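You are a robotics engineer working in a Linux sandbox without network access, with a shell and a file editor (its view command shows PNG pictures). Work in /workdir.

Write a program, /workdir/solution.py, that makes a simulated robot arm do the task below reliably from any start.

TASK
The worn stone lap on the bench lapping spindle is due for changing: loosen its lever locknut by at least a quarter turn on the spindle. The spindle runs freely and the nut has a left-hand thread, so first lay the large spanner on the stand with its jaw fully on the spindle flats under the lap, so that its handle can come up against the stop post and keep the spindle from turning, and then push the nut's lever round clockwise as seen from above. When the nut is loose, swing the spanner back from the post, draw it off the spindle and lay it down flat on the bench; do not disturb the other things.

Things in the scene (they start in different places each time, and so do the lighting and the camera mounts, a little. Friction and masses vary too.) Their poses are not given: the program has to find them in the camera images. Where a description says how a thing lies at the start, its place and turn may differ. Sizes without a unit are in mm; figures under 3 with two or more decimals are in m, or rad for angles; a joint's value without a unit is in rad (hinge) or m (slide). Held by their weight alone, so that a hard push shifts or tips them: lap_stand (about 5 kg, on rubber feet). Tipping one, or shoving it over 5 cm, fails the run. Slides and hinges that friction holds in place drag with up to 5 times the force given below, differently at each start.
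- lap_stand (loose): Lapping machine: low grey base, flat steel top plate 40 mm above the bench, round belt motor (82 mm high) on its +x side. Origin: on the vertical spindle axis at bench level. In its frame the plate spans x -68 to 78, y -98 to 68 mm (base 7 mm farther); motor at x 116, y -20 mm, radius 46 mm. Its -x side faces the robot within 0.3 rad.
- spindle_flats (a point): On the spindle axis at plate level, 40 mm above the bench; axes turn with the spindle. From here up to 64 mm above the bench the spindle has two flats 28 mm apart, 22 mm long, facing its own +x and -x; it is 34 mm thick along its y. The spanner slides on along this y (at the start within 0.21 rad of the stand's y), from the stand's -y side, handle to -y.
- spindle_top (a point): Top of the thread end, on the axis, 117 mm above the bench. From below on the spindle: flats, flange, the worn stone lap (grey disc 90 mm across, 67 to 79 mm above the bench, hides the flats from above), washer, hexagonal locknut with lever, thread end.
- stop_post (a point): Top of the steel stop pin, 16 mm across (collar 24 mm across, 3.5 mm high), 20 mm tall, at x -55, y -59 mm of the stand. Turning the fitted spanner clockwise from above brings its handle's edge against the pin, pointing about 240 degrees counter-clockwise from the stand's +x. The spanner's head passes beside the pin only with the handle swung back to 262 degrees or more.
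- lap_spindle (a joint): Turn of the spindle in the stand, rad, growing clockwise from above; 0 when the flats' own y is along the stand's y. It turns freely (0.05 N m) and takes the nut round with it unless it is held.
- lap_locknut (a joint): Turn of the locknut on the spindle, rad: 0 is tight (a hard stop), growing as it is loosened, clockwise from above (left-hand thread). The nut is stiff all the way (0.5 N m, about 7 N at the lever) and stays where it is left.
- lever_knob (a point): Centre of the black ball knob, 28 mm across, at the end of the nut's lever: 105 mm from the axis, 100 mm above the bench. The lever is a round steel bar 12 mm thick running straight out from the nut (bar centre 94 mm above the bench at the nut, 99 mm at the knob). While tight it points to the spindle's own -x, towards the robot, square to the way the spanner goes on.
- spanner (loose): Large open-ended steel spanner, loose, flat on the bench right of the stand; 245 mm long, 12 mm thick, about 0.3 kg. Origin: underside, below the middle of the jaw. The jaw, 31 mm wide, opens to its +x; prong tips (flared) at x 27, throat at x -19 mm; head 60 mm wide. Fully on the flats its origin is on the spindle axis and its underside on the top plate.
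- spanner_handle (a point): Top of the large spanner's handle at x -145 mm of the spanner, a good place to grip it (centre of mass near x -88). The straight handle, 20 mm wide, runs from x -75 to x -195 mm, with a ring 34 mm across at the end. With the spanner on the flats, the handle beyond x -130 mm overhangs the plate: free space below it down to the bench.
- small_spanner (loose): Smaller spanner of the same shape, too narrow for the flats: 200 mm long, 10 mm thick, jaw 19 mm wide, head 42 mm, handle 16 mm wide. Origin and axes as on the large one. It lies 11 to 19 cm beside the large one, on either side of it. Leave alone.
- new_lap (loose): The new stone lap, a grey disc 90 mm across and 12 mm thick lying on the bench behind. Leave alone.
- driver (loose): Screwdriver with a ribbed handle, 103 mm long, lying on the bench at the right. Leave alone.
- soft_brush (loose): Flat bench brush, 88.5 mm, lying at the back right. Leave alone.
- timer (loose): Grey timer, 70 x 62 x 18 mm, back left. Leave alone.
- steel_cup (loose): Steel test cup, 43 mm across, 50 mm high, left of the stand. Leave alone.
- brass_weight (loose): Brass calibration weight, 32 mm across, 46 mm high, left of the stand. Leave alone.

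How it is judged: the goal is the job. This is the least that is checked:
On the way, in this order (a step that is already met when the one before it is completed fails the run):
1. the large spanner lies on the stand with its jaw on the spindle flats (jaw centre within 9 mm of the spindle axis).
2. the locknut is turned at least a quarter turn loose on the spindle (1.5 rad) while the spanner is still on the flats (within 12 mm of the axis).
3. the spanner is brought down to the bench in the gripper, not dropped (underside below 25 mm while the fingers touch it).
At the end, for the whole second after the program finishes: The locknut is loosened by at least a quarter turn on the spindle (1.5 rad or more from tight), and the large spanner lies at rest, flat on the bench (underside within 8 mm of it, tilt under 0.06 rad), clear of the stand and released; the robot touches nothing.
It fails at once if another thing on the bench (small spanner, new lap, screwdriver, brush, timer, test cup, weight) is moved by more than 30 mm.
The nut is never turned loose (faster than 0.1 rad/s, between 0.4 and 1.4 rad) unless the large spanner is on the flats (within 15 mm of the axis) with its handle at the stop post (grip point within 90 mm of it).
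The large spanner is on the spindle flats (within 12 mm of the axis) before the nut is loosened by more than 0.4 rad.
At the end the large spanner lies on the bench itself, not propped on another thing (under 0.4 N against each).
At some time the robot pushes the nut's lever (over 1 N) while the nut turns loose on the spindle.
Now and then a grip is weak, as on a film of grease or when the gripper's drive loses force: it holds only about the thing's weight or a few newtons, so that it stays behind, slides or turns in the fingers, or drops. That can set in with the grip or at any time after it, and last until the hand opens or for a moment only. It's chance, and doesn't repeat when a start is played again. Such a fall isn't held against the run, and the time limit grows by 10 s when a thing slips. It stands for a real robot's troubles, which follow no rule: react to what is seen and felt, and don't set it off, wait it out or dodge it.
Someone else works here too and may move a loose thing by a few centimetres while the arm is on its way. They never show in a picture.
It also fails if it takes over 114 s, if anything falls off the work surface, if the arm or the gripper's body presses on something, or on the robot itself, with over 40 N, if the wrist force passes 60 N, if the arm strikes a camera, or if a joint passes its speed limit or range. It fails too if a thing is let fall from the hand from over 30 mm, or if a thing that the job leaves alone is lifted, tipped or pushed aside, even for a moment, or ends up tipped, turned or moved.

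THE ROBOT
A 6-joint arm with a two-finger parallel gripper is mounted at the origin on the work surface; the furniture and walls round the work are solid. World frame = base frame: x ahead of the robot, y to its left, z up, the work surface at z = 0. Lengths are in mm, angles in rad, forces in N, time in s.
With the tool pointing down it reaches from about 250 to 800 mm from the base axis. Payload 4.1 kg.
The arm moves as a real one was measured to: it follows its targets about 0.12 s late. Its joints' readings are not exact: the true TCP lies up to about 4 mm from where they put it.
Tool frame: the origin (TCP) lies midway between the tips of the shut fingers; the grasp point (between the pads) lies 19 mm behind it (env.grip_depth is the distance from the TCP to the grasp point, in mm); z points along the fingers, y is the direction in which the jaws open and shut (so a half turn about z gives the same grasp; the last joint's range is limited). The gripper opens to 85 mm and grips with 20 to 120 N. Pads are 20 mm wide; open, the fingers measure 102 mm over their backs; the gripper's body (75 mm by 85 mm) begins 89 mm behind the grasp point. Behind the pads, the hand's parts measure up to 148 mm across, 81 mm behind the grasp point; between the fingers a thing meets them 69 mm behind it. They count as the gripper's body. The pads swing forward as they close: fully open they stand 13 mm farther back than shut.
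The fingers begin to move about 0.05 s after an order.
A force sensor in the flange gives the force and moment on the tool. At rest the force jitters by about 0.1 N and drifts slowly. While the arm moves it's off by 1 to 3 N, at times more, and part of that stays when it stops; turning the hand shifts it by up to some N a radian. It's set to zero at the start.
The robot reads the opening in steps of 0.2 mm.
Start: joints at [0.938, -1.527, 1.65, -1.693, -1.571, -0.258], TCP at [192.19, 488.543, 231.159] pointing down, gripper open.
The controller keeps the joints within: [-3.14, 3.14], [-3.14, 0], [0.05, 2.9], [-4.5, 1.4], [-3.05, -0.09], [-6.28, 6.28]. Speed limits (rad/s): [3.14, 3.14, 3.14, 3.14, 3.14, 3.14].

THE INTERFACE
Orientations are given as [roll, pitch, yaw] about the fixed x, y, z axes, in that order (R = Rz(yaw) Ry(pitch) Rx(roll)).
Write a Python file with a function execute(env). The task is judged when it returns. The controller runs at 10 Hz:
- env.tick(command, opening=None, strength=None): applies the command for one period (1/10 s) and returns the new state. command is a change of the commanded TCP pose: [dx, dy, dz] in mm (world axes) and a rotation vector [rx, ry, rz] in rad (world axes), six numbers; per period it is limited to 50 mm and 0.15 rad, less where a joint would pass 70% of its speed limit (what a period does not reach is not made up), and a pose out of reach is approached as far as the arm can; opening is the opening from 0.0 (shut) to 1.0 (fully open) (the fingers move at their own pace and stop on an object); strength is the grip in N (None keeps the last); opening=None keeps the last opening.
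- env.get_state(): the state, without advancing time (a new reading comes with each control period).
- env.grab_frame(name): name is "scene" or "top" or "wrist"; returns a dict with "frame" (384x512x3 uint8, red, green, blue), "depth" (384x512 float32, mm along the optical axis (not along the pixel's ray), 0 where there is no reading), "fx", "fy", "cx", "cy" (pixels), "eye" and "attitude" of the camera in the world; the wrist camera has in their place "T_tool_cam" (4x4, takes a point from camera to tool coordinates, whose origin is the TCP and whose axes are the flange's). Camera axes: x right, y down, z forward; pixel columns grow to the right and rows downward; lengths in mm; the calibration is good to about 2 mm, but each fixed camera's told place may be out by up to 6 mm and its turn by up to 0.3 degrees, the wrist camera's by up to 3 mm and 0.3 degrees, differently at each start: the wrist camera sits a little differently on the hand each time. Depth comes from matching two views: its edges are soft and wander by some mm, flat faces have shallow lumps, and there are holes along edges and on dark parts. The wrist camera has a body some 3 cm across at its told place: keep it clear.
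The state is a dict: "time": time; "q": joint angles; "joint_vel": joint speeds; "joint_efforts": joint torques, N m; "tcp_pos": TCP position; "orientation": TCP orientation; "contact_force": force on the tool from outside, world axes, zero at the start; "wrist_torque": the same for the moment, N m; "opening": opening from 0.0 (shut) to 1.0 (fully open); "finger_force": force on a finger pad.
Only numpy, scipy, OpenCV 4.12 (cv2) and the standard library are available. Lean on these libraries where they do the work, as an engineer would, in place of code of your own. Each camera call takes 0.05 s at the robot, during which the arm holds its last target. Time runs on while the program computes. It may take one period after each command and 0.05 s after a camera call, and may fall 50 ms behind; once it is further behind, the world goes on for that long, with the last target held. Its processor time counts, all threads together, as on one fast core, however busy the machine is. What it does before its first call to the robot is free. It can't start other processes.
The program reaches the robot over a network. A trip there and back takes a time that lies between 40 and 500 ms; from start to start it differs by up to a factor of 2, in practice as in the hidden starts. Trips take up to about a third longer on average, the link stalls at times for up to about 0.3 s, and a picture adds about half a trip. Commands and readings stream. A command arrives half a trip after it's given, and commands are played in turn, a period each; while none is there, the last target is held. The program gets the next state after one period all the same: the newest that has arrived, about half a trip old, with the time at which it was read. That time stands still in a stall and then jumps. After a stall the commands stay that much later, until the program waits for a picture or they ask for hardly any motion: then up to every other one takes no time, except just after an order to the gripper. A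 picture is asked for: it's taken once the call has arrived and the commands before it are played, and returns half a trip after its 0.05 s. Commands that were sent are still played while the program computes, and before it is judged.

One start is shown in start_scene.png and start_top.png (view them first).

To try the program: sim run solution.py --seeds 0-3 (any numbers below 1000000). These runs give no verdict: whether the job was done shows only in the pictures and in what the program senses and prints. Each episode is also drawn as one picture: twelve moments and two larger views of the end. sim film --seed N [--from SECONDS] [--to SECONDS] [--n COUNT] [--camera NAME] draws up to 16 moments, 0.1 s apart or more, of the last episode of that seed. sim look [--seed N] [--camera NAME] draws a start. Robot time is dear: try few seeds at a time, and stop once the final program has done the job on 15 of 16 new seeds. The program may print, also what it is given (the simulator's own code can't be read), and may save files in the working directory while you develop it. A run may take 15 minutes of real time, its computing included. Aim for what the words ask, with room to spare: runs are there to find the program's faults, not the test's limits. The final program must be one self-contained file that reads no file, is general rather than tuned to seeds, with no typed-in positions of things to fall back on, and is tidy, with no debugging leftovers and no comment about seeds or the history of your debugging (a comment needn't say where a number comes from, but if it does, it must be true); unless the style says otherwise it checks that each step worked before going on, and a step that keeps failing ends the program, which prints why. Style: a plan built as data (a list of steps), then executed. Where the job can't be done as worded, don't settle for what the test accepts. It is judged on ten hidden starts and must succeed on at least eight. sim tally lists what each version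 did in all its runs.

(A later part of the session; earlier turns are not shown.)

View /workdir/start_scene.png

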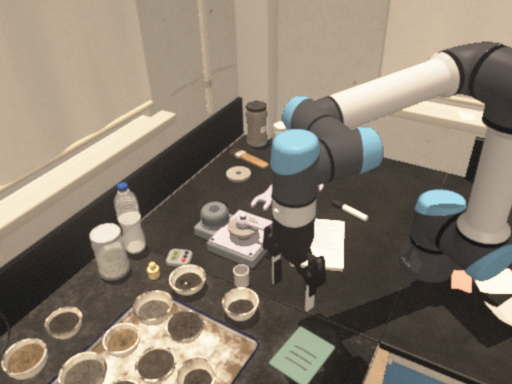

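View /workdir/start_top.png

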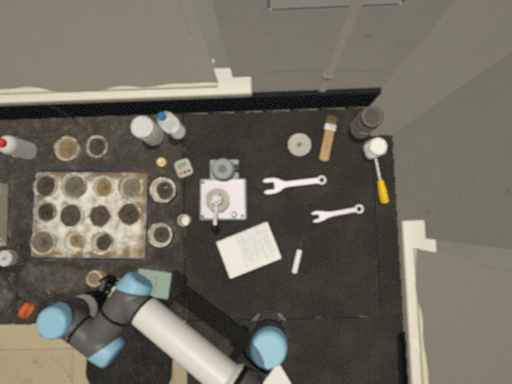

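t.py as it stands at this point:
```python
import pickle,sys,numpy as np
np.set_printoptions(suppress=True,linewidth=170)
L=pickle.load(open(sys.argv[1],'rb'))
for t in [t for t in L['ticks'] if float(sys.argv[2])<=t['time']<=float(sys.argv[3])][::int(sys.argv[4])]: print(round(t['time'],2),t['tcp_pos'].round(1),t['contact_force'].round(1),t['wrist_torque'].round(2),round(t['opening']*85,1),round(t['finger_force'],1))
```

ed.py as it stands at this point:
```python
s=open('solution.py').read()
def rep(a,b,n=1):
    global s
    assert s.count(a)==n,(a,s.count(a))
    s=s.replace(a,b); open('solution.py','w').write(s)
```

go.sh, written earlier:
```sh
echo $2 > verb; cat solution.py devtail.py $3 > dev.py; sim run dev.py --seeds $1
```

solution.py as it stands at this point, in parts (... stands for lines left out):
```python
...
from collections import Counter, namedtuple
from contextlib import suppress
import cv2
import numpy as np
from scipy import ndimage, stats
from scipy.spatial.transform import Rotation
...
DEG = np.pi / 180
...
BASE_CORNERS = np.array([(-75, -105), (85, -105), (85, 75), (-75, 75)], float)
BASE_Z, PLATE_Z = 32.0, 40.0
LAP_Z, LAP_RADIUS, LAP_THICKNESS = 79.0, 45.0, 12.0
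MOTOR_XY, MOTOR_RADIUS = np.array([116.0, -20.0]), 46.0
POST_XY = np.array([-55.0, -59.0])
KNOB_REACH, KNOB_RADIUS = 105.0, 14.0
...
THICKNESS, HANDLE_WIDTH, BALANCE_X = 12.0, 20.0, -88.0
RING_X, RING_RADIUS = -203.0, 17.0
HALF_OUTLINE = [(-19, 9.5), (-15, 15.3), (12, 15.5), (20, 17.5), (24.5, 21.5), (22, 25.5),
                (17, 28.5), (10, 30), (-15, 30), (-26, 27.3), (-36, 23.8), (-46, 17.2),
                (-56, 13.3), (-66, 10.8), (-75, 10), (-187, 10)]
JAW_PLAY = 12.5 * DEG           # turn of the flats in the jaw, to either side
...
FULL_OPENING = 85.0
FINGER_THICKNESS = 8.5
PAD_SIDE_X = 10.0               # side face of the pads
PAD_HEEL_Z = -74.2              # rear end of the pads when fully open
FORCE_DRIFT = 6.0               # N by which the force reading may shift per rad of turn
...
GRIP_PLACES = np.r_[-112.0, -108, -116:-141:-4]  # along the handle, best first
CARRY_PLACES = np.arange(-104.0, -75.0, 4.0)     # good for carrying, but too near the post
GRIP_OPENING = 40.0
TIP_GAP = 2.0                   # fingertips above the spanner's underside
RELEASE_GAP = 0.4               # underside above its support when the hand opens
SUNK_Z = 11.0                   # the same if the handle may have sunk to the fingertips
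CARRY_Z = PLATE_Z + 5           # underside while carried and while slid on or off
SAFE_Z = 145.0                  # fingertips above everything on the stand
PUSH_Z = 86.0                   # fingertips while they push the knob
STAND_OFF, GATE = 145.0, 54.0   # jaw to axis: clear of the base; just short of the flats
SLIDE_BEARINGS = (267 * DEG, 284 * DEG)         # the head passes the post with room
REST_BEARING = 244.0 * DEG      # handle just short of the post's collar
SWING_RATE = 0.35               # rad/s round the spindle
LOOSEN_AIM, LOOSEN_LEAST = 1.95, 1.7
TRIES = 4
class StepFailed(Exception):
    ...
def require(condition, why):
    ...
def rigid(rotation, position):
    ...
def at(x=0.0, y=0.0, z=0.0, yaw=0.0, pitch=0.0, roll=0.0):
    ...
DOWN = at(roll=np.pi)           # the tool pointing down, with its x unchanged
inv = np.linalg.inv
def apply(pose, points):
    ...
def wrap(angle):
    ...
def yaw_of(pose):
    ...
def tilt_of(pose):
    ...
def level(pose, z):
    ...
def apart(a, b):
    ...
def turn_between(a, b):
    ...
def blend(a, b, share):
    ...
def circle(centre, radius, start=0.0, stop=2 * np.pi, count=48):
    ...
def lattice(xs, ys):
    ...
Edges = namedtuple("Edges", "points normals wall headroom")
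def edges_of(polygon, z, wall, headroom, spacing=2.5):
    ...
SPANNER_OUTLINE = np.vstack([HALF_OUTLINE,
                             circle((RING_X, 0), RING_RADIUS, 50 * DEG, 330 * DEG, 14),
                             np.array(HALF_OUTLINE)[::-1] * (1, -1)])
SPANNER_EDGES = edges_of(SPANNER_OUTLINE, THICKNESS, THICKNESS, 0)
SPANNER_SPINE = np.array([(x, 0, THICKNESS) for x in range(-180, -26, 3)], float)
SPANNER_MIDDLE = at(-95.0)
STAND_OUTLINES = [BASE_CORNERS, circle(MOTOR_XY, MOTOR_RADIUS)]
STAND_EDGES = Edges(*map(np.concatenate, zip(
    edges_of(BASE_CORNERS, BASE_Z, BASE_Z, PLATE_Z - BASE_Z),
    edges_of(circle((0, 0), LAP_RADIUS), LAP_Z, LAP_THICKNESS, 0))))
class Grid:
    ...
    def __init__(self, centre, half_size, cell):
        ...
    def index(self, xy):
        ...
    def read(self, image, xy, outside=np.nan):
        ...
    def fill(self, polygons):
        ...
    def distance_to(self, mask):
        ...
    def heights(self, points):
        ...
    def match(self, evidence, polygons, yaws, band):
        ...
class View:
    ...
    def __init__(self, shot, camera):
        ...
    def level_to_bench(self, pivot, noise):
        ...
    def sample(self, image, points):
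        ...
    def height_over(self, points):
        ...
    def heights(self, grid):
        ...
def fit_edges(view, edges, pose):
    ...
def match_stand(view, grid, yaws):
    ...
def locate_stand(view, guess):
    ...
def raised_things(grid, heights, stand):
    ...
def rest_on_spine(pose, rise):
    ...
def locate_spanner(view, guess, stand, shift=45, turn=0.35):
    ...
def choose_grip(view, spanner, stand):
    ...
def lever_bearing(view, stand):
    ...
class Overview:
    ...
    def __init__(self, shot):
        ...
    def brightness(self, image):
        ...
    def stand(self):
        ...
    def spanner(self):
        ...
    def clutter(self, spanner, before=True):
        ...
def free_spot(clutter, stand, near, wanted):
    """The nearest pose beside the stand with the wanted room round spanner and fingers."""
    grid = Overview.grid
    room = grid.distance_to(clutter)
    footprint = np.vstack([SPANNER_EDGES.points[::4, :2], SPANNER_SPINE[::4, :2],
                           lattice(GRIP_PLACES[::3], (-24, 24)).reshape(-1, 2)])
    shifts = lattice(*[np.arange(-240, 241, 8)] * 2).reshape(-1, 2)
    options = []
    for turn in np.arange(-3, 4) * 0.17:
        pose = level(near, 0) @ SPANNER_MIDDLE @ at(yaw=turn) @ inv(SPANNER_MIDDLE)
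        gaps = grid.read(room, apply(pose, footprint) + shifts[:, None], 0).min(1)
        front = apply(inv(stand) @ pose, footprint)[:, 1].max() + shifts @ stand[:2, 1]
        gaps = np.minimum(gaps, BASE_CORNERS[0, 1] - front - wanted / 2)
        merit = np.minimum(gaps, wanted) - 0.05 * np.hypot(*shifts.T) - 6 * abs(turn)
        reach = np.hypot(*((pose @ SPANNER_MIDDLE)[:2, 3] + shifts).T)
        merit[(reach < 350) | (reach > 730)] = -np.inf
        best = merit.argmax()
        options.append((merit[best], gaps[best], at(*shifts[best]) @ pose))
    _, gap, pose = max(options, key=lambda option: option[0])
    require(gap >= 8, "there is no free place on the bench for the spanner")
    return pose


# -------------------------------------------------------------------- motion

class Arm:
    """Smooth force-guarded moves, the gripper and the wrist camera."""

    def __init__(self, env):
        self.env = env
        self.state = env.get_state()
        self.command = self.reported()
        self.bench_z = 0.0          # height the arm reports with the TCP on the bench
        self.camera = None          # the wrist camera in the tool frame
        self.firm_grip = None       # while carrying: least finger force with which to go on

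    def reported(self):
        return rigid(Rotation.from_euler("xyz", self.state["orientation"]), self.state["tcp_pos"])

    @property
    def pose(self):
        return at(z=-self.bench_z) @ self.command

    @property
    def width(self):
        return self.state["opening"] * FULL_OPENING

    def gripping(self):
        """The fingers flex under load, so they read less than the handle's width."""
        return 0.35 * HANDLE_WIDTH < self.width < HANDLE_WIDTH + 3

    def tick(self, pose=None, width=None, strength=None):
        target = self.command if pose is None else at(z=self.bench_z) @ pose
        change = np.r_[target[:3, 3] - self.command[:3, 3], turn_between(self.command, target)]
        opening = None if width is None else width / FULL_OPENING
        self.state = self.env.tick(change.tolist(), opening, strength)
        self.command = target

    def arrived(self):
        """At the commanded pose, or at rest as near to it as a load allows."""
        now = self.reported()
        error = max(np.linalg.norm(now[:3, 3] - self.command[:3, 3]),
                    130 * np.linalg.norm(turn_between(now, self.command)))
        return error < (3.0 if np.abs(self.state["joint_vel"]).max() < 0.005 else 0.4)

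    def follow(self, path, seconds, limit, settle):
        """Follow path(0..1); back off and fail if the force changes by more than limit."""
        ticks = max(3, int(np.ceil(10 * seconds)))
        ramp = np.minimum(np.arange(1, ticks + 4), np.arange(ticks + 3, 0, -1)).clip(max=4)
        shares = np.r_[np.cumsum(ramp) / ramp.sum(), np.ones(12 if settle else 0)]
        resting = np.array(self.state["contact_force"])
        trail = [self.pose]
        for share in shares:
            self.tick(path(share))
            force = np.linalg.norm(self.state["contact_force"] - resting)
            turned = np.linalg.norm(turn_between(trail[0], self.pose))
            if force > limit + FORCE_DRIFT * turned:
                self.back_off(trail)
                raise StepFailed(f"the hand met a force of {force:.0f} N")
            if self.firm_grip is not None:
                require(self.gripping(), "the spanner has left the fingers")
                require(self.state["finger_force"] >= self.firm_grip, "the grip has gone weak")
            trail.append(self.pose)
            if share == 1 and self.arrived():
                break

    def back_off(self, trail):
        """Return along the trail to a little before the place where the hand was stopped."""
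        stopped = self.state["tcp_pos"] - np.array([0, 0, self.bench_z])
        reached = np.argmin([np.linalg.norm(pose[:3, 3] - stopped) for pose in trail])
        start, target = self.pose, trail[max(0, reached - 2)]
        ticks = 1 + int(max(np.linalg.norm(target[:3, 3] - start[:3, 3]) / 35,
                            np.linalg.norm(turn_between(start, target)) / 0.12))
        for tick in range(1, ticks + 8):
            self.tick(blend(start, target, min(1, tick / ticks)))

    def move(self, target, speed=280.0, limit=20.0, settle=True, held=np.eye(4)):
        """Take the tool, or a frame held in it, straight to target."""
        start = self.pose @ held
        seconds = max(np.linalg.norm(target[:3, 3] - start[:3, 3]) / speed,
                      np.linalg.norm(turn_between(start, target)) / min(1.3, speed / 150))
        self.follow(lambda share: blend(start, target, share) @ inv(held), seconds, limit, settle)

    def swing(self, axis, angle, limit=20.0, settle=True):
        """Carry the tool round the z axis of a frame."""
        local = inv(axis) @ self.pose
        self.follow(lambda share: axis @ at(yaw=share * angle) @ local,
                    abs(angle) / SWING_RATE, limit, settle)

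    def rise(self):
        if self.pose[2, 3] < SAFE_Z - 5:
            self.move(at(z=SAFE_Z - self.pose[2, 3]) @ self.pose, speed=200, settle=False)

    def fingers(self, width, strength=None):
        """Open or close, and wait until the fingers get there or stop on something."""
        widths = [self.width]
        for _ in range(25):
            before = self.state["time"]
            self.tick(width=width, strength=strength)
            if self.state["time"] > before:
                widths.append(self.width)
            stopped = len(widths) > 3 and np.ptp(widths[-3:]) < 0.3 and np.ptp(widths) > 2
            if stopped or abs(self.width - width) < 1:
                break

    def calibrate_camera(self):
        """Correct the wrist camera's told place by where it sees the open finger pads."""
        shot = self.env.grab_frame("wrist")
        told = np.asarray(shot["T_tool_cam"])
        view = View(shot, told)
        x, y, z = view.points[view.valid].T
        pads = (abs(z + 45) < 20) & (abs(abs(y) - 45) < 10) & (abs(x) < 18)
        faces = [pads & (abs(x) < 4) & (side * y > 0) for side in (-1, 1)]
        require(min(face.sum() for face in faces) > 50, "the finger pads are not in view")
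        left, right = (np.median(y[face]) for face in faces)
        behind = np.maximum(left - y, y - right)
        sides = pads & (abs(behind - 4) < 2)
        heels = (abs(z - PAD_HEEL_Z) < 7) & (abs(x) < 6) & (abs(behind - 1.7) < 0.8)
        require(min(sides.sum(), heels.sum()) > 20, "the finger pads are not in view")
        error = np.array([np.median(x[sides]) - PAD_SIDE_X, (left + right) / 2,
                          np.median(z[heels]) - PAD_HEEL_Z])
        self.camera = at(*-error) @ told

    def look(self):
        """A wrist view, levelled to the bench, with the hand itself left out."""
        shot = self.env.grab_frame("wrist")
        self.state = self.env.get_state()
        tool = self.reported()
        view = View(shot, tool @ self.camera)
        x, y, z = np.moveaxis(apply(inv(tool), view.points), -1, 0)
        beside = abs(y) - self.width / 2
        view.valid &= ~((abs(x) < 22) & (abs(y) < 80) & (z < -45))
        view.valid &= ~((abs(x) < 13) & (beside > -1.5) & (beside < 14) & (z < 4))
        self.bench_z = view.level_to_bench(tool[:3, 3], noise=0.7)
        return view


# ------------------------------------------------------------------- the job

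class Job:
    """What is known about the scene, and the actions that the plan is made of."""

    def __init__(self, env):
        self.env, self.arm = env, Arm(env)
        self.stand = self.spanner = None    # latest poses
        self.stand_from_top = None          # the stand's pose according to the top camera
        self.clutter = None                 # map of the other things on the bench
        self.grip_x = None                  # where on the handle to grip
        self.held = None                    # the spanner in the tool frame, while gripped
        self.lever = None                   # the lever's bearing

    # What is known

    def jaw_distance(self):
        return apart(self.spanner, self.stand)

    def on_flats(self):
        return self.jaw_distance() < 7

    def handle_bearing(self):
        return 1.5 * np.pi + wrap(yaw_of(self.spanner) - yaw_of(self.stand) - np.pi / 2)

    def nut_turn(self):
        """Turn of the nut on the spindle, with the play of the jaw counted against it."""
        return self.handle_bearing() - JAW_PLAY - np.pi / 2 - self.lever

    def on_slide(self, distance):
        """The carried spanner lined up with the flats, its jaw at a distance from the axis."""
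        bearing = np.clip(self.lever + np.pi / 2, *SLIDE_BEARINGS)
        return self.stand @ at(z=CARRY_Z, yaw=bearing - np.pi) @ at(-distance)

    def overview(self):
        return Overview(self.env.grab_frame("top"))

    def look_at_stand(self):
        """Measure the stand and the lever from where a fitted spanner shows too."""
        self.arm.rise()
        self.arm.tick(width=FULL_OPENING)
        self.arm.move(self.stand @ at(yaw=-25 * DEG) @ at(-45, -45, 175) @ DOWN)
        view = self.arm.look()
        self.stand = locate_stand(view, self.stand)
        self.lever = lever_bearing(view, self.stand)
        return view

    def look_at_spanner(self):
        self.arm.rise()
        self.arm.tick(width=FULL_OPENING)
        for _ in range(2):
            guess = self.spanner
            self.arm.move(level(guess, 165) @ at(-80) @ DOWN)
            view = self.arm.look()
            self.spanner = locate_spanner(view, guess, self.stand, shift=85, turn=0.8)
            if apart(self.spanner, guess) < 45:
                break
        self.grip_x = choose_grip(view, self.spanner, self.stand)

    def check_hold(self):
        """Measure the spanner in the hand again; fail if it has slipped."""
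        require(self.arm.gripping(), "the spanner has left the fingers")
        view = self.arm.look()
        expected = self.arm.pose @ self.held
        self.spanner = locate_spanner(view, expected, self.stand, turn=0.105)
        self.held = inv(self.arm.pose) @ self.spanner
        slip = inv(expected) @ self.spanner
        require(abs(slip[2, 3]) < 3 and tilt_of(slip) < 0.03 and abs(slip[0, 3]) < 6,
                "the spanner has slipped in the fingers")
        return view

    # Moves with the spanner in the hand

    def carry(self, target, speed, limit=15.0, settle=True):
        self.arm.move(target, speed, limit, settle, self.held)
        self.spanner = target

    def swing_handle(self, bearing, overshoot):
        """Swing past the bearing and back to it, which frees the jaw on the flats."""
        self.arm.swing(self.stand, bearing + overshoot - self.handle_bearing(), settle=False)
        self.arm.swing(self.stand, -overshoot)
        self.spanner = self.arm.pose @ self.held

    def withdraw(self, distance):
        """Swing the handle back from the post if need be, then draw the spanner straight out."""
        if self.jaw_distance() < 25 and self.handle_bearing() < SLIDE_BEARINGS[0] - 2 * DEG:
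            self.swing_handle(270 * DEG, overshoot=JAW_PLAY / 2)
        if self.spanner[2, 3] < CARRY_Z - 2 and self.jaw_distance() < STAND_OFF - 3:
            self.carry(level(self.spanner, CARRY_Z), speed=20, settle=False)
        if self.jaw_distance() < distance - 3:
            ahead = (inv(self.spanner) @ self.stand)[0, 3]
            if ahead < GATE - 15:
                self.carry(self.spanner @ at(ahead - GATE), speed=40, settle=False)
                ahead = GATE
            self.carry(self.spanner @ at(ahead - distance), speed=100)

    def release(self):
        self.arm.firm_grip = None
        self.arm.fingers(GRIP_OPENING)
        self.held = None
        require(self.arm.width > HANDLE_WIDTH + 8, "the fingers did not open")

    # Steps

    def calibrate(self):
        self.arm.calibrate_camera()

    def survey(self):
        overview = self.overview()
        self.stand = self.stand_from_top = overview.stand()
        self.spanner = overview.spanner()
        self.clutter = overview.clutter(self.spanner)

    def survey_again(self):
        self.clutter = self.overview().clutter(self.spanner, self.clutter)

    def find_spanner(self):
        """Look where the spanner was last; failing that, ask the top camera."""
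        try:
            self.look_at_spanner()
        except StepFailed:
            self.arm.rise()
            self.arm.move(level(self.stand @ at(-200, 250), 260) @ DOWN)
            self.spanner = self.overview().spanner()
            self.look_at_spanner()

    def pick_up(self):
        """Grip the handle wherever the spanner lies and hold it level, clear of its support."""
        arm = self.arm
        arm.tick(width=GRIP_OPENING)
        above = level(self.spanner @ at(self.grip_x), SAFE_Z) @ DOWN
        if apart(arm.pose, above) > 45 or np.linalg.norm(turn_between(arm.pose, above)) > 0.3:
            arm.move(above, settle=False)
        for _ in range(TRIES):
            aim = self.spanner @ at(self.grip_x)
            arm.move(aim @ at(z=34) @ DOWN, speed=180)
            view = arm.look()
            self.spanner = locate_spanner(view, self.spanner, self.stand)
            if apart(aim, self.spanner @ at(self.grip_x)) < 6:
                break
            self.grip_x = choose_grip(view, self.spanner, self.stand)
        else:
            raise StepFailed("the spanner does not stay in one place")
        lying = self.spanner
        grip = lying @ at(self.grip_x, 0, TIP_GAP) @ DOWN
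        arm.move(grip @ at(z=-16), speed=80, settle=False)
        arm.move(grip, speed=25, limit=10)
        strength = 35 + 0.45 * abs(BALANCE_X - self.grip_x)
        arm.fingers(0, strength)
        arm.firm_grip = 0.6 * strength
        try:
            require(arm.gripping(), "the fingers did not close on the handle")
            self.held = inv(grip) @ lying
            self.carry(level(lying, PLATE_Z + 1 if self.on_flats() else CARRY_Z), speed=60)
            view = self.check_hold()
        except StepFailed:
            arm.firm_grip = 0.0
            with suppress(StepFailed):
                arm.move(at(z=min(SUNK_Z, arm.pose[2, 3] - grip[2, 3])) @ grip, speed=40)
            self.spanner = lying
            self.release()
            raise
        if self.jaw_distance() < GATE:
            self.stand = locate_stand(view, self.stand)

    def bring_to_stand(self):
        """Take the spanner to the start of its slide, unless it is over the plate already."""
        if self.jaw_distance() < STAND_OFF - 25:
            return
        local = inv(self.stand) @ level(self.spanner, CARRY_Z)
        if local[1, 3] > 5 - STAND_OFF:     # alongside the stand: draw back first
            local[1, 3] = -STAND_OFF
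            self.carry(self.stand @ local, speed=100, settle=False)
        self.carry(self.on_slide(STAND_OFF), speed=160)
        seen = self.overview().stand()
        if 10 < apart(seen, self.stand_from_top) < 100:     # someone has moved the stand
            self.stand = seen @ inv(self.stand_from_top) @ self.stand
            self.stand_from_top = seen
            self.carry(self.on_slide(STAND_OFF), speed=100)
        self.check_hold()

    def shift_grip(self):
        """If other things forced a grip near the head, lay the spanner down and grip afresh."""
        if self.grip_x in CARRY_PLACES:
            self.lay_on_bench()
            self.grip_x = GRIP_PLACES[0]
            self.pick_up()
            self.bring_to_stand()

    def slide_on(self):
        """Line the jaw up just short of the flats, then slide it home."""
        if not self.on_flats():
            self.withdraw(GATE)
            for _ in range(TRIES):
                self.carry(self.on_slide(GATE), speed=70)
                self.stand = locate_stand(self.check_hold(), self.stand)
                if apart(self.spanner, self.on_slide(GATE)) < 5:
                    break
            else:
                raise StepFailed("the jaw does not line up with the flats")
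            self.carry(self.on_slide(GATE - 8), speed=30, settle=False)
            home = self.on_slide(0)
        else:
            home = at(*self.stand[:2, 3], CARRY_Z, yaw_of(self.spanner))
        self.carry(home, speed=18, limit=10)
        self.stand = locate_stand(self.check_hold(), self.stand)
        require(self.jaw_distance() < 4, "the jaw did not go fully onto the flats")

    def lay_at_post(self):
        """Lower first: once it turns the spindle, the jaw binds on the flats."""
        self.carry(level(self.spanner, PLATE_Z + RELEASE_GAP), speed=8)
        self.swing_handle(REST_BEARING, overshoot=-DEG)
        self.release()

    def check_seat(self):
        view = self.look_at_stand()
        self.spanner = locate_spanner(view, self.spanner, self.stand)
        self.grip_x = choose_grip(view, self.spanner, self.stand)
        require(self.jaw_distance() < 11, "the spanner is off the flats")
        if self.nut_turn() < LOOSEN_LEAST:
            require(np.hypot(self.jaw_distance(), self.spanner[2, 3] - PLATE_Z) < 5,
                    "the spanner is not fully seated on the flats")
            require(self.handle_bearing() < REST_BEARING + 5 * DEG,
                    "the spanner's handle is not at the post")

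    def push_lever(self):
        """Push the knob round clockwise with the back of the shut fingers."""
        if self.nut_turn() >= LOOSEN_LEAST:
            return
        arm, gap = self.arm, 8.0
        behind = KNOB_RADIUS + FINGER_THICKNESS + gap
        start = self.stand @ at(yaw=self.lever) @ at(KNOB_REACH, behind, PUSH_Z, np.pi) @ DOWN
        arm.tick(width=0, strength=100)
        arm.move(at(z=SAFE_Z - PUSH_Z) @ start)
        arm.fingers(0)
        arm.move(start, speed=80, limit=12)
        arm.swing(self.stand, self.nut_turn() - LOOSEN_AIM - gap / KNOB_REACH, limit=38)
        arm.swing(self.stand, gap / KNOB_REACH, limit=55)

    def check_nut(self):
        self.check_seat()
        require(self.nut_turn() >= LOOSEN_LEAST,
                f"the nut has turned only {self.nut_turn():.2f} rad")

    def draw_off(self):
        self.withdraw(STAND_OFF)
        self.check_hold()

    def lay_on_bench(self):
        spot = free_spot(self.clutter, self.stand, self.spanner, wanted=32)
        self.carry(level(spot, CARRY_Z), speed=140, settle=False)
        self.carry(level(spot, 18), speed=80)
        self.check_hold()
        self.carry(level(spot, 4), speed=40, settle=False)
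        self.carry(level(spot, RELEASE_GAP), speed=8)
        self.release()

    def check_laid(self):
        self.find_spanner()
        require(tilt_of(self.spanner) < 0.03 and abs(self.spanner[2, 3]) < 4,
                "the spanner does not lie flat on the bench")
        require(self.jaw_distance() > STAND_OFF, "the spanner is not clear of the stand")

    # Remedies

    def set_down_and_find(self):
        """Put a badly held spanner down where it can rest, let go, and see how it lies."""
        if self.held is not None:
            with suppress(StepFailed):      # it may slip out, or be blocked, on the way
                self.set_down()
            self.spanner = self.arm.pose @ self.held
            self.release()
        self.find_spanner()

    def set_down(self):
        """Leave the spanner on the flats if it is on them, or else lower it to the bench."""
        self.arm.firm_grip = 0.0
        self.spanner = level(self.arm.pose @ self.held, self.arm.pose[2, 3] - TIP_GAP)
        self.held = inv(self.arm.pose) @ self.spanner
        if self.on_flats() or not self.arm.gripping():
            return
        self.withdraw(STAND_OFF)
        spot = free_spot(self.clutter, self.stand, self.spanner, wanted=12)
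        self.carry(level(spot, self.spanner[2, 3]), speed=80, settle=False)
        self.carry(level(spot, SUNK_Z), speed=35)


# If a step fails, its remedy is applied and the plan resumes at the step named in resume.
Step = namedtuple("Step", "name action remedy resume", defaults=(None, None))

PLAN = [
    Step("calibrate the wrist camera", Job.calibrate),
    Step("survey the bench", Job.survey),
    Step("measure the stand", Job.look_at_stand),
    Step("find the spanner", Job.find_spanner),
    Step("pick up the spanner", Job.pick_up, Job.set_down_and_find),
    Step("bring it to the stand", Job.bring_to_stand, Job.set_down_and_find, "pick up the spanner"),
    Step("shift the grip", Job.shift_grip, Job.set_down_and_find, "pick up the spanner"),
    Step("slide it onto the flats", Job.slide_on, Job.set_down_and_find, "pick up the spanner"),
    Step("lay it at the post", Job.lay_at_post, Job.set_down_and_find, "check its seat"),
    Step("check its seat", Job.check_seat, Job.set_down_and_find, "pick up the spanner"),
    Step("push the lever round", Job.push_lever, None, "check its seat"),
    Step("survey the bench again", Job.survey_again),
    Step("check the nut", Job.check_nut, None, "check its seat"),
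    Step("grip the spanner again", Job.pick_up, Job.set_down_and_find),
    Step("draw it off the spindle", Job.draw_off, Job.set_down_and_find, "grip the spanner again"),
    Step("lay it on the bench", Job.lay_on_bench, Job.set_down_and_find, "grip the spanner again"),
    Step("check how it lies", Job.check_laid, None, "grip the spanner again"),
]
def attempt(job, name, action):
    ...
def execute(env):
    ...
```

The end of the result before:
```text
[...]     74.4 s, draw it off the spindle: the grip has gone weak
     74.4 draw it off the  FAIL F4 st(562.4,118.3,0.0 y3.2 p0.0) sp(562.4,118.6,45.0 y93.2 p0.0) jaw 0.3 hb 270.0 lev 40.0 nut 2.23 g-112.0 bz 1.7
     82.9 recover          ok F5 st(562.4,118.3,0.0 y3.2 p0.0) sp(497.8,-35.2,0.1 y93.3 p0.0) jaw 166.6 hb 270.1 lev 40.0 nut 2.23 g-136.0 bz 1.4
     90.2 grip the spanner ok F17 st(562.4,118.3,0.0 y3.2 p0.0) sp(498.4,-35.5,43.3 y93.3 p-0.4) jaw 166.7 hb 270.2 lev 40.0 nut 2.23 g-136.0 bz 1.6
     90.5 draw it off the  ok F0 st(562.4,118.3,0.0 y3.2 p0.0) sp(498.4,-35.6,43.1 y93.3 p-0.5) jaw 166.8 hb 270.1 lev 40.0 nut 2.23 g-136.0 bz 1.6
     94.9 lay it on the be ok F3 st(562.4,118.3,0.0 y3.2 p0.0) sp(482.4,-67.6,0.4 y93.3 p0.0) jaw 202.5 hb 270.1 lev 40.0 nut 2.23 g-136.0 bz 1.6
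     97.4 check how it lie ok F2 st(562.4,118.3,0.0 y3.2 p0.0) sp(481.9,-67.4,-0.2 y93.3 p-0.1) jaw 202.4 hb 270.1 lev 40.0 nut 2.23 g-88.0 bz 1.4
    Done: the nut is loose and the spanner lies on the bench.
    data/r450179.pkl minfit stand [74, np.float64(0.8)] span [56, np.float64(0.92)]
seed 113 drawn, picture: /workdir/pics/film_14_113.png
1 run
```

```bash
cd /workdir; cat > p.py <<'E'
import pickle,sys,numpy as np
from scipy.spatial.transform import Rotation as R
np.set_printoptions(suppress=True,linewidth=170)
for n in sys.argv[1:]:
  L=pickle.load(open(n,'rb'));t1=[m[0] for m in L['marks'] if m[1].startswith('push')][0];print(n)
  for t in [t for t in L['ticks'] if t1-9<t['time']<t1+1.5][::3]:
    M=R.from_euler('xyz',t['orientation']).as_matrix();print(round(t['time'],1),round(np.degrees(t['orientation'][2])),t['tcp_pos'].round(1),(t['contact_force']@M).round(1),(t['wrist_torque']@M).round(2),round(t['opening']*85,1),round(t['finger_force'],1))
E
python3 p.py data/r450179.pkl data/r419522.pkl; python3 t.py data/r450179.pkl 87.3 89.3 1
```

```text
data/r450179.pkl
33.0 -13 [452.1 111.3  87.8] [ 1.8  2.6 -0.7] [-0.08  0.01 -0.11] 0.0 0.0
33.3 -13 [452.2 111.3  87.3] [ 2.   2.7 -0.7] [-0.07  0.   -0.12] 0.0 0.0
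33.6 -14 [452.1 113.8  87.3] [ 1.3  2.9 -0.6] [-0.08  0.01 -0.1 ] 0.0 0.0
33.9 -20 [452.3 124.2  87.3] [ 1.7  3.1 -0.7] [-0.25  0.01 -0.1 ] -0.0 0.3
34.1 -25 [453.3 134.2  87.3] [ 0.3  3.1 -0.9] [-0.28 -0.11 -0.1 ] -0.0 0.4
34.5 -31 [455.8 146.2  87.3] [ 1.4  4.7 -0.4] [-0.29 -0.22 -0.15] -0.0 0.4
34.8 -38 [459.5 157.3  87.3] [ 2.3  4.  -0.6] [-0.39 -0.27 -0.16] -0.0 0.6
35.0 -43 [463.4 166.3  87.2] [ 1.   8.2 -3.2] [-1.46 -0.41 -0.19] -0.0 2.5
35.4 -48 [468.1 174.9  87.2] [ 0.3 13.1 -5.2] [-2.7  -0.53 -0.19] -0.0 4.7
35.7 -54 [474.4 184.3  87.2] [ 0.5 13.6 -6.9] [-3.07 -0.76 -0.27] -0.0 5.3
36.0 -60 [482.1 193.5  87.2] [ 0.4 14.2 -7.7] [-3.1  -0.9  -0.28] -0.0 5.3
36.3 -66 [490.4 201.4  87.2] [-0.  13.3 -7.6] [-3.07 -1.01 -0.29] -0.0 5.4
36.5 -72 [498.6 207.8  87.3] [-0.5 13.5 -7.6] [-3.09 -1.09 -0.26] -0.0 5.4
36.9 -78 [508.8 214.2  87.3] [ 1.1 13.8 -7.3] [-3.09 -1.13 -0.33] -0.0 5.4
37.2 -84 [519.4 219.3  87.3] [ 0.4 13.4 -9. ] [-3.14 -1.14 -0.29] -0.0 5.4
37.5 -89 [529.2 222.9  87.4] [-0.  13.2 -8.2] [-3.12 -1.13 -0.3 ] -0.0 5.4
37.8 -96 [541.2 225.9  87.5] [ 1.4 12.9 -8.2] [-3.11 -1.09 -0.31] -0.0 5.4
38.1 -102 [551.9 227.3  87.5] [ 2.3 11.8 -7.6] [-3.04 -0.91 -0.33] -0.0 5.3
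38.4 -108 [563.5 227.7  87.5] [ 2.2 12.4 -7.7] [-3.04 -0.8  -0.32] -0.0 5.3
38.7 -113 [574.6 227.   87.6] [ 3.4 11.5 -7.9] [-3.02 -0.7  -0.35] -0.0 5.3
39.0 -119 [585.5 225.1  87.6] [ 3.1 10.9 -7.9] [-2.96 -0.57 -0.3 ] -0.0 5.2
39.3 -126 [597.3 221.7  87.6] [ 2.7 11.4 -7. ] [-2.93 -0.39 -0.27] -0.0 5.1
39.6 -132 [607.8 217.4  87.7] [ 4.3 10.7 -7.2] [-2.91 -0.21 -0.3 ] -0.0 5.1
39.9 -137 [617.6 212.2  87.7] [ 4.4  9.8 -6.3] [-2.84 -0.01 -0.28] -0.0 5.0
40.2 -144 [627.5 205.5  87.7] [ 5.4  9.3 -6.9] [-2.8   0.23 -0.29] -0.0 4.9
40.5 -149 [635.6 198.7  87.7] [ 6.6  8.4 -7.3] [-2.71  0.46 -0.28] -0.0 4.8
40.8 -151 [638.8 195.6  87.8] [ 6.5  8.6 -7.5] [-2.7   0.51 -0.27] -0.0 4.7
41.1 -152 [638.9 195.5  87.7] [ 6.3  8.5 -7.7] [-2.68  0.54 -0.26] -0.0 4.7
41.4 -151 [638.2 196.1  87.8] [ 5.   5.5 -6.3] [-1.83  0.03 -0.28] -0.0 3.2
41.7 -148 [634.5 199.   87.4] [ 3.3 -0.3 -1. ] [-0.28 -0.17 -0.26] -0.0 0.5
42.3 -147 [633.2 200.2  87.4] [ 4.3  0.1 -1.2] [-0.34 -0.19 -0.3 ] -0.0 0.6
42.6 -147 [632.9 200.1  93.9] [4.7 0.5 2.3] [-0.26  0.02 -0.3 ] -0.0 0.5
42.9 -147 [633.4 200.  132.5] [ 4.5  0.1 -0.7] [-0.    0.02 -0.27] 0.0 0.0
43.2 -146 [632.5 199.4 146.4] [ 4.7 -0.5 -0.1] [-0.   -0.03 -0.31] 25.7 0.0
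data/r419522.pkl
37.0 -27 [400.9 222.6  89.5] [-2.   4.   0.1] [ 0.07  0.05 -0.08] 0.0 0.0
37.3 -27 [401.  222.6  89.1] [-1.8  4.3  0.2] [ 0.06  0.05 -0.08] 0.0 0.0
37.5 -28 [401.5 225.1  89.1] [-0.7  4.9 -0.7] [ 0.07  0.03 -0.08] 0.0 0.0
37.9 -34 [404.3 236.   89.1] [-0.6  6.9 -0.3] [-0.43  0.07 -0.08] -0.0 0.9
38.2 -39 [407.9 245.8  89.1] [-0.9  7.1 -1.5] [-0.46 -0.18 -0.1 ] -0.0 1.0
38.5 -45 [412.9 256.4  89.1] [-2.5  8.4 -1.7] [-0.53 -0.45 -0.1 ] -0.0 1.1
38.8 -51 [418.8 265.8  89.1] [-1.7  8.  -2.7] [-0.58 -0.62 -0.09] -0.0 1.2
39.1 -58 [426.  275.3  89. ] [-2.6 12.3 -4. ] [-1.6  -0.75 -0.11] -0.0 3.0
39.4 -63 [433.4 283.1  89. ] [-3.3 16.  -5.5] [-2.87 -0.74 -0.13] -0.0 5.2
39.7 -70 [442.6 291.   89. ] [-2.  17.2 -6.4] [-2.94 -0.89 -0.12] -0.0 5.3
40.0 -75 [451.2 297.   89.1] [-2.6 16.9 -6.7] [-2.96 -1.01 -0.12] -0.0 5.4
40.3 -81 [461.9 302.8  89.1] [-2.6 16.5 -7. ] [-2.97 -1.1  -0.11] -0.0 5.4
40.6 -88 [473.1 307.4  89.2] [-3.1 17.  -6.8] [-2.97 -1.14 -0.1 ] -0.0 5.4
40.9 -93 [482.5 310.1  89.2] [-3.1 16.4 -7. ] [-2.96 -1.05 -0.09] -0.0 5.4
41.2 -100 [495.  312.5  89.3] [-1.7 16.4 -6.6] [-2.96 -1.02 -0.08] -0.0 5.4
41.5 -105 [506.4 313.3  89.3] [-1.5 17.3 -6.2] [-2.94 -0.98 -0.08] -0.0 5.4
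41.8 -112 [518.2 312.9  89.4] [-0.4 17.  -6.9] [-2.93 -0.93 -0.06] -0.0 5.3
42.0 -116 [526.4 311.9  89.4] [ 0.1 16.8 -5.9] [-2.92 -0.87 -0.04] -0.0 5.3
42.4 -123 [539.  309.   89.5] [ 0.2 14.8 -6.8] [-2.82 -0.76 -0.04] -0.0 5.2
42.7 -127 [546.7 306.5  89.5] [ 2.3 16.4 -5.9] [-2.86 -0.64 -0.03] -0.0 5.2
43.0 -133 [556.8 302.   89.5] [ 1.8 14.5 -5.9] [-2.84 -0.48 -0.02] -0.0 5.1
43.3 -139 [567.1 296.3  89.5] [ 2.4 15.7 -5.8] [-2.79 -0.3  -0.01] -0.0 5.1
43.6 -144 [575.9 290.   89.5] [ 2.9 15.8 -5.9] [-2.74 -0.09 -0.01] -0.0 5.0
43.9 -151 [584.9 282.   89.6] [ 4.2 14.4 -5.7] [-2.71  0.15  0.01] -0.0 4.9
44.2 -157 [592.8 273.4  89.6] [ 4.2 13.7 -6.1] [-2.64  0.42  0.01] -0.0 4.8
44.5 -162 [598.7 265.5  89.5] [ 6.3 13.6 -6.1] [-2.57  0.63  0.03] -0.0 4.7
44.7 -166 [602.3 259.9  89.6] [ 7.6 12.8 -6.4] [-2.51  0.72  0.05] -0.0 4.6
45.1 -166 [602.6 259.4  89.6] [ 7.2 12.5 -6.1] [-2.52  0.75  0.04] -0.0 4.6
45.4 -166 [602.6 259.5  89.6] [ 7.2 12.2 -5.9] [-2.41  0.71  0.05] -0.0 4.4
45.7 -164 [600.9 261.9  89.4] [ 3.3  4.4 -0.5] [-0.18 -0.22  0.01] -0.0 0.5
46.0 -162 [598.6 264.9  89.1] [ 3.5  4.1 -0.2] [ 0.08 -0.07 -0.  ] 0.0 0.0
46.8 -162 [598.5 265.1  89.1] [3.6 4.1 0.4] [ 0.09 -0.07 -0.01] 0.0 0.0
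47.1 -162 [598.5 265.1 114. ] [ 4.4  3.1 -0.1] [ 0.08 -0.08  0.02] 0.0 0.0
47.4 -162 [598.6 265.2 144.3] [4.  3.4 0.6] [ 0.08 -0.08  0.  ] 0.0 0.0
87.36 [ 506.2 -171.2    4.2] [-1.4 -0.1  0.4] [-0.02 -0.03  0.  ] 40.1 0.0
87.46 [ 506.2 -171.2    3.7] [-1.2  0.1  0.8] [-0.02 -0.04  0.01] 40.1 0.0
87.55 [ 506.2 -171.2    3.7] [-1.5  0.2  0.8] [-0.02 -0.04  0.02] 40.1 0.0
87.65 [ 506.2 -171.2    3.6] [-1.3  0.1  0.7] [-0.02 -0.04  0.02] 40.1 0.0
87.76 [ 506.2 -171.2    3.7] [-1.1  0.3  1. ] [-0.02 -0.04  0.02] 30.4 0.0
87.84 [ 506.2 -171.2    3.7] [-6.2  3.1 15.7] [1.05 1.45 0.04] 18.2 21.7
87.97 [ 506.5 -171.3    4.1] [-2.2  1.   7.3] [0.21 0.35 0.08] 15.3 58.4
88.06 [ 506.5 -171.3    4.1] [-2.6  1.   7. ] [0.21 0.35 0.07] 15.3 58.4
88.15 [ 506.5 -171.3    4.1] [-2.5  1.   7.1] [0.22 0.35 0.06] 15.3 58.4
88.26 [ 506.4 -171.3    4.1] [-2.6  0.7  7.1] [0.21 0.35 0.07] 15.3 58.4
88.35 [ 506.5 -171.3    4.1] [-2.4  0.8  7.3] [0.23 0.34 0.06] 15.3 58.4
88.45 [ 506.2 -171.2    4.2] [-1.8 -0.1 -2.2] [-0.09 -0.03 -0.  ] 15.3 57.6
88.53 [ 506.  -171.1    5.1] [-2.  -0.1 -2.7] [-0.1  -0.04 -0.  ] 15.3 57.6
88.66 [ 505.9 -171.1    8.6] [-1.5  0.5 -2.7] [-0.18 -0.02  0.05] 15.3 57.5
88.75 [ 505.9 -171.1   12.6] [-2.  -0.4 -3.1] [-0.18  0.02  0.  ] 15.3 57.5
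88.86 [ 506.  -171.1   18.4] [-1.5  0.5 -3. ] [-0.18 -0.    0.05] 15.3 57.5
88.92 [ 506.  -171.1   22.2] [-1.8  0.3 -3.8] [-0.17  0.02  0.05] 15.3 57.5
89.06 [ 506.  -171.1   29.6] [-1.3  0.4 -2.9] [-0.18 -0.03  0.06] 15.3 57.5
89.17 [ 506.  -171.1   35.7] [-1.6  0.4 -2.7] [-0.17 -0.04  0.05] 15.3 57.5
89.22 [ 506.  -171.1   38.8] [-1.2  0.4 -2.6] [-0.18 -0.02  0.05] 15.3 57.5
89.22 [ 506.  -171.1   38.8] [-1.2  0.4 -2.6] [-0.18 -0.02  0.05] 15.3 57.5
```

```bash
cd /workdir; python3 - <<'E'
from ed import rep
rep('''        self.lever = None                   # the lever's bearing
''','''        self.lever = None                   # the lever's bearing
        self.end_of_push = None             # wrist view of the lever pushed right round
''')
rep('''        """Turn of the nut on the spindle, with the play of the jaw counted against it."""
        return self.handle_bearing() - JAW_PLAY - np.pi / 2 - self.lever
''','''        """Turn of the nut, best seen under load: the freed spindle may drift back in the jaw."""
        lever = self.lever
        if self.end_of_push is not None:
            lever = min(lever, lever_bearing(self.end_of_push, self.stand))
        return self.tight_bearing() - lever
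''')
rep('''    def nut_turn(self):''','''    def tight_bearing(self):
        """The lever's bearing with the nut tight and the jaw's play taken up clockwise."""
        return self.handle_bearing() - JAW_PLAY - np.pi / 2

    def nut_turn(self):''')
rep('''        arm.swing(self.stand, self.nut_turn() - LOOSEN_AIM - gap / KNOB_REACH, limit=38)
''','''        goal = self.tight_bearing() - LOOSEN_AIM
        arm.swing(self.stand, goal - self.lever - gap / KNOB_REACH, limit=38)
        self.end_of_push = arm.look()
''')
rep('Job.lay_at_post, Job.set_down_and_find, "check its seat"','Job.lay_at_post, Job.set_down_and_find, "pick up the spanner"')
E
sh go.sh 110 0; sed -n '/^class Job/,$p' solution.py; awk 'length>100' solution.py
```

```text
seed 110: ran (69.21 s, 2.32 s of it while the program computed)
  peaks (forces smoothed over 0.04 s; joint_speed as a share of its limit): {'wrist_N': 13.01, 'joint_speed': 0.47}
  printed:
     30.8 check its seat   ok F5 st(611.2,199.6,0.0 y-0.5 p0.0) sp(611.1,198.6,40.9 y63.7 p0.4) jaw 1.0 hb 244.2 lev 165.4 nut -0.41 g-112.0 bz 2.1
     42.7 push the lever r ok F16 st(611.2,199.6,0.0 y-0.5 p0.0) sp(611.1,198.6,40.9 y63.7 p0.4) jaw 1.0 hb 244.2 lev 165.4 nut 1.91 g-112.0 bz 2.5
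     46.4 check the nut    ok F7 st(611.2,199.5,0.0 y-0.3 p0.0) sp(611.1,198.8,40.3 y62.2 p-0.0) jaw 0.7 hb 242.5 lev 31.0 nut 1.90 g-112.0 bz 2.1
     67.4 check how it lie ok F2 st(612.0,200.4,0.0 y-0.0 p0.0) sp(570.6,22.1,0.2 y90.1 p0.1) jaw 183.1 hb 270.1 lev 31.0 nut 2.38 g-112.0 bz 2.1
    Done: the nut is loose and the spanner lies on the bench.
    data/r416433.pkl minfit stand [68, np.float64(0.74)] span [54, np.float64(0.9)]
seed 110 drawn, picture: /workdir/pics/film_15_110.png
1 run
class Job:
    """What is known about the scene, and the actions that the plan is made of."""

    def __init__(self, env):
        self.env, self.arm = env, Arm(env)
        self.stand = self.spanner = None    # latest poses
        self.stand_from_top = None          # the stand's pose according to the top camera
        self.clutter = None                 # map of the other things on the bench
        self.grip_x = None                  # where on the handle to grip
        self.held = None                    # the spanner in the tool frame, while gripped
        self.lever = None                   # the lever's bearing
        self.end_of_push = None             # wrist view of the lever pushed right round

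    # What is known

    def jaw_distance(self):
        return apart(self.spanner, self.stand)

    def on_flats(self):
        return self.jaw_distance() < 7

    def handle_bearing(self):
        return 1.5 * np.pi + wrap(yaw_of(self.spanner) - yaw_of(self.stand) - np.pi / 2)

    def tight_bearing(self):
        """The lever's bearing with the nut tight and the jaw's play taken up clockwise."""
        return self.handle_bearing() - JAW_PLAY - np.pi / 2

    def nut_turn(self):
        """Turn of the nut, best seen under load: the freed spindle may drift back in the jaw."""
        lever = self.lever
        if self.end_of_push is not None:
            lever = min(lever, lever_bearing(self.end_of_push, self.stand))
        return self.tight_bearing() - lever

    def on_slide(self, distance):
        """The carried spanner lined up with the flats, its jaw at a distance from the axis."""
        bearing = np.clip(self.lever + np.pi / 2, *SLIDE_BEARINGS)
        return self.stand @ at(z=CARRY_Z, yaw=bearing - np.pi) @ at(-distance)

    def overview(self):
        return Overview(self.env.grab_frame("top"))

    def look_at_stand(self):
        """Measure the stand and the lever from where a fitted spanner shows too."""
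        self.arm.rise()
        self.arm.tick(width=FULL_OPENING)
        self.arm.move(self.stand @ at(yaw=-25 * DEG) @ at(-45, -45, 175) @ DOWN)
        view = self.arm.look()
        self.stand = locate_stand(view, self.stand)
        self.lever = lever_bearing(view, self.stand)
        return view

    def look_at_spanner(self):
        self.arm.rise()
        self.arm.tick(width=FULL_OPENING)
        for _ in range(2):
            guess = self.spanner
            self.arm.move(level(guess, 165) @ at(-80) @ DOWN)
            view = self.arm.look()
            self.spanner = locate_spanner(view, guess, self.stand, shift=85, turn=0.8)
            if apart(self.spanner, guess) < 45:
                break
        self.grip_x = choose_grip(view, self.spanner, self.stand)

    def check_hold(self):
        """Measure the spanner in the hand again; fail if it has slipped."""
        require(self.arm.gripping(), "the spanner has left the fingers")
        view = self.arm.look()
        expected = self.arm.pose @ self.held
        self.spanner = locate_spanner(view, expected, self.stand, turn=0.105)
        self.held = inv(self.arm.pose) @ self.spanner
        slip = inv(expected) @ self.spanner
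        require(abs(slip[2, 3]) < 3 and tilt_of(slip) < 0.03 and abs(slip[0, 3]) < 6,
                "the spanner has slipped in the fingers")
        return view

    # Moves with the spanner in the hand

    def carry(self, target, speed, limit=15.0, settle=True):
        self.arm.move(target, speed, limit, settle, self.held)
        self.spanner = target

    def swing_handle(self, bearing, overshoot):
        """Swing past the bearing and back to it, which frees the jaw on the flats."""
        self.arm.swing(self.stand, bearing + overshoot - self.handle_bearing(), settle=False)
        self.arm.swing(self.stand, -overshoot)
        self.spanner = self.arm.pose @ self.held

    def withdraw(self, distance):
        """Swing the handle back from the post if need be, then draw the spanner straight out."""
        if self.jaw_distance() < 25 and self.handle_bearing() < SLIDE_BEARINGS[0] - 2 * DEG:
            self.swing_handle(270 * DEG, overshoot=JAW_PLAY / 2)
        if self.spanner[2, 3] < CARRY_Z - 2 and self.jaw_distance() < STAND_OFF - 3:
            self.carry(level(self.spanner, CARRY_Z), speed=20, settle=False)
        if self.jaw_distance() < distance - 3:
            ahead = (inv(self.spanner) @ self.stand)[0, 3]
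            if ahead < GATE - 15:
                self.carry(self.spanner @ at(ahead - GATE), speed=40, settle=False)
                ahead = GATE
            self.carry(self.spanner @ at(ahead - distance), speed=100)

    def release(self):
        self.arm.firm_grip = None
        self.arm.fingers(GRIP_OPENING)
        self.held = None
        require(self.arm.width > HANDLE_WIDTH + 8, "the fingers did not open")

    # Steps

    def calibrate(self):
        self.arm.calibrate_camera()

    def survey(self):
        overview = self.overview()
        self.stand = self.stand_from_top = overview.stand()
        self.spanner = overview.spanner()
        self.clutter = overview.clutter(self.spanner)

    def survey_again(self):
        self.clutter = self.overview().clutter(self.spanner, self.clutter)

    def find_spanner(self):
        """Look where the spanner was last; failing that, ask the top camera."""
        try:
            self.look_at_spanner()
        except StepFailed:
            self.arm.rise()
            self.arm.move(level(self.stand @ at(-200, 250), 260) @ DOWN)
            self.spanner = self.overview().spanner()
            self.look_at_spanner()

    def pick_up(self):
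        """Grip the handle wherever the spanner lies and hold it level, clear of its support."""
        arm = self.arm
        arm.tick(width=GRIP_OPENING)
        above = level(self.spanner @ at(self.grip_x), SAFE_Z) @ DOWN
        if apart(arm.pose, above) > 45 or np.linalg.norm(turn_between(arm.pose, above)) > 0.3:
            arm.move(above, settle=False)
        for _ in range(TRIES):
            aim = self.spanner @ at(self.grip_x)
            arm.move(aim @ at(z=34) @ DOWN, speed=180)
            view = arm.look()
            self.spanner = locate_spanner(view, self.spanner, self.stand)
            if apart(aim, self.spanner @ at(self.grip_x)) < 6:
                break
            self.grip_x = choose_grip(view, self.spanner, self.stand)
        else:
            raise StepFailed("the spanner does not stay in one place")
        lying = self.spanner
        grip = lying @ at(self.grip_x, 0, TIP_GAP) @ DOWN
        arm.move(grip @ at(z=-16), speed=80, settle=False)
        arm.move(grip, speed=25, limit=10)
        strength = 35 + 0.45 * abs(BALANCE_X - self.grip_x)
        arm.fingers(0, strength)
        arm.firm_grip = 0.6 * strength
        try:
            require(arm.gripping(), "the fingers did not close on the handle")
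            self.held = inv(grip) @ lying
            self.carry(level(lying, PLATE_Z + 1 if self.on_flats() else CARRY_Z), speed=60)
            view = self.check_hold()
        except StepFailed:
            arm.firm_grip = 0.0
            with suppress(StepFailed):
                arm.move(at(z=min(SUNK_Z, arm.pose[2, 3] - grip[2, 3])) @ grip, speed=40)
            self.spanner = lying
            self.release()
            raise
        if self.jaw_distance() < GATE:
            self.stand = locate_stand(view, self.stand)

    def bring_to_stand(self):
        """Take the spanner to the start of its slide, unless it is over the plate already."""
        if self.jaw_distance() < STAND_OFF - 25:
            return
        local = inv(self.stand) @ level(self.spanner, CARRY_Z)
        if local[1, 3] > 5 - STAND_OFF:     # alongside the stand: draw back first
            local[1, 3] = -STAND_OFF
            self.carry(self.stand @ local, speed=100, settle=False)
        self.carry(self.on_slide(STAND_OFF), speed=160)
        seen = self.overview().stand()
        if 10 < apart(seen, self.stand_from_top) < 100:     # someone has moved the stand
            self.stand = seen @ inv(self.stand_from_top) @ self.stand
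            self.stand_from_top = seen
            self.carry(self.on_slide(STAND_OFF), speed=100)
        self.check_hold()

    def shift_grip(self):
        """If other things forced a grip near the head, lay the spanner down and grip afresh."""
        if self.grip_x in CARRY_PLACES:
            self.lay_on_bench()
            self.grip_x = GRIP_PLACES[0]
            self.pick_up()
            self.bring_to_stand()

    def slide_on(self):
        """Line the jaw up just short of the flats, then slide it home."""
        if not self.on_flats():
            self.withdraw(GATE)
            for _ in range(TRIES):
                self.carry(self.on_slide(GATE), speed=70)
                self.stand = locate_stand(self.check_hold(), self.stand)
                if apart(self.spanner, self.on_slide(GATE)) < 5:
                    break
            else:
                raise StepFailed("the jaw does not line up with the flats")
            self.carry(self.on_slide(GATE - 8), speed=30, settle=False)
            home = self.on_slide(0)
        else:
            home = at(*self.stand[:2, 3], CARRY_Z, yaw_of(self.spanner))
        self.carry(home, speed=18, limit=10)
        self.stand = locate_stand(self.check_hold(), self.stand)
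        require(self.jaw_distance() < 4, "the jaw did not go fully onto the flats")

    def lay_at_post(self):
        """Lower first: once it turns the spindle, the jaw binds on the flats."""
        self.carry(level(self.spanner, PLATE_Z + RELEASE_GAP), speed=8)
        self.swing_handle(REST_BEARING, overshoot=-DEG)
        self.release()

    def check_seat(self):
        view = self.look_at_stand()
        self.spanner = locate_spanner(view, self.spanner, self.stand)
        self.grip_x = choose_grip(view, self.spanner, self.stand)
        require(self.jaw_distance() < 11, "the spanner is off the flats")
        if self.nut_turn() < LOOSEN_LEAST:
            require(np.hypot(self.jaw_distance(), self.spanner[2, 3] - PLATE_Z) < 5,
                    "the spanner is not fully seated on the flats")
            require(self.handle_bearing() < REST_BEARING + 5 * DEG,
                    "the spanner's handle is not at the post")

    def push_lever(self):
        """Push the knob round clockwise with the back of the shut fingers."""
        if self.nut_turn() >= LOOSEN_LEAST:
            return
        arm, gap = self.arm, 8.0
        behind = KNOB_RADIUS + FINGER_THICKNESS + gap
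        start = self.stand @ at(yaw=self.lever) @ at(KNOB_REACH, behind, PUSH_Z, np.pi) @ DOWN
        arm.tick(width=0, strength=100)
        arm.move(at(z=SAFE_Z - PUSH_Z) @ start)
        arm.fingers(0)
        arm.move(start, speed=80, limit=12)
        goal = self.tight_bearing() - LOOSEN_AIM
        arm.swing(self.stand, goal - self.lever - gap / KNOB_REACH, limit=38)
        self.end_of_push = arm.look()
        arm.swing(self.stand, gap / KNOB_REACH, limit=55)

    def check_nut(self):
        self.check_seat()
        require(self.nut_turn() >= LOOSEN_LEAST,
                f"the nut has turned only {self.nut_turn():.2f} rad")

    def draw_off(self):
        self.withdraw(STAND_OFF)
        self.check_hold()

    def lay_on_bench(self):
        spot = free_spot(self.clutter, self.stand, self.spanner, wanted=32)
        self.carry(level(spot, CARRY_Z), speed=140, settle=False)
        self.carry(level(spot, 18), speed=80)
        self.check_hold()
        self.carry(level(spot, 4), speed=40, settle=False)
        self.carry(level(spot, RELEASE_GAP), speed=8)
        self.release()

    def check_laid(self):
        self.find_spanner()
        require(tilt_of(self.spanner) < 0.03 and abs(self.spanner[2, 3]) < 4,
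                "the spanner does not lie flat on the bench")
        require(self.jaw_distance() > STAND_OFF, "the spanner is not clear of the stand")

    # Remedies

    def set_down_and_find(self):
        """Put a badly held spanner down where it can rest, let go, and see how it lies."""
        if self.held is not None:
            with suppress(StepFailed):      # it may slip out, or be blocked, on the way
                self.set_down()
            self.spanner = self.arm.pose @ self.held
            self.release()
        self.find_spanner()

    def set_down(self):
        """Leave the spanner on the flats if it is on them, or else lower it to the bench."""
        self.arm.firm_grip = 0.0
        self.spanner = level(self.arm.pose @ self.held, self.arm.pose[2, 3] - TIP_GAP)
        self.held = inv(self.arm.pose) @ self.spanner
        if self.on_flats() or not self.arm.gripping():
            return
        self.withdraw(STAND_OFF)
        spot = free_spot(self.clutter, self.stand, self.spanner, wanted=12)
        self.carry(level(spot, self.spanner[2, 3]), speed=80, settle=False)
        self.carry(level(spot, SUNK_Z), speed=35)


# If a step fails, its remedy is applied and the plan resumes at the step named in resume.
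Step = namedtuple("Step", "name action remedy resume", defaults=(None, None))

PLAN = [
    Step("calibrate the wrist camera", Job.calibrate),
    Step("survey the bench", Job.survey),
    Step("measure the stand", Job.look_at_stand),
    Step("find the spanner", Job.find_spanner),
    Step("pick up the spanner", Job.pick_up, Job.set_down_and_find),
    Step("bring it to the stand", Job.bring_to_stand, Job.set_down_and_find, "pick up the spanner"),
    Step("shift the grip", Job.shift_grip, Job.set_down_and_find, "pick up the spanner"),
    Step("slide it onto the flats", Job.slide_on, Job.set_down_and_find, "pick up the spanner"),
    Step("lay it at the post", Job.lay_at_post, Job.set_down_and_find, "pick up the spanner"),
    Step("check its seat", Job.check_seat, Job.set_down_and_find, "pick up the spanner"),
    Step("push the lever round", Job.push_lever, None, "check its seat"),
    Step("survey the bench again", Job.survey_again),
    Step("check the nut", Job.check_nut, None, "check its seat"),
    Step("grip the spanner again", Job.pick_up, Job.set_down_and_find),
    Step("draw it off the spindle", Job.draw_off, Job.set_down_and_find, "grip the spanner again"),
    Step("lay it on the bench", Job.lay_on_bench, Job.set_down_and_find, "grip the spanner again"),
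    Step("check how it lies", Job.check_laid, None, "grip the spanner again"),
]


def attempt(job, name, action):
    try:
        action(job)
    except StepFailed as failure:
        print(f"{job.arm.state['time']:.1f} s, {name}: {failure}")
        return False
    return True


def execute(env):
    job = Job(env)
    names = [step.name for step in PLAN]
    failures = Counter()
    index = 0
    while index < len(PLAN):
        step = PLAN[index]
        if attempt(job, step.name, step.action):
            index += 1
            continue
        failures[step.name] += 1
        if step.remedy and not any(attempt(job, "recover", step.remedy) for _ in range(2)):
            print(f"Stopped: could not recover after '{step.name}' failed.")
            return
        if failures[step.name] >= TRIES:
            print(f"Stopped: '{step.name}' failed {TRIES} times.")
            return
        index = names.index(step.resume or step.name)
    print("Done: the nut is loose and the spanner lies on the bench.")
```

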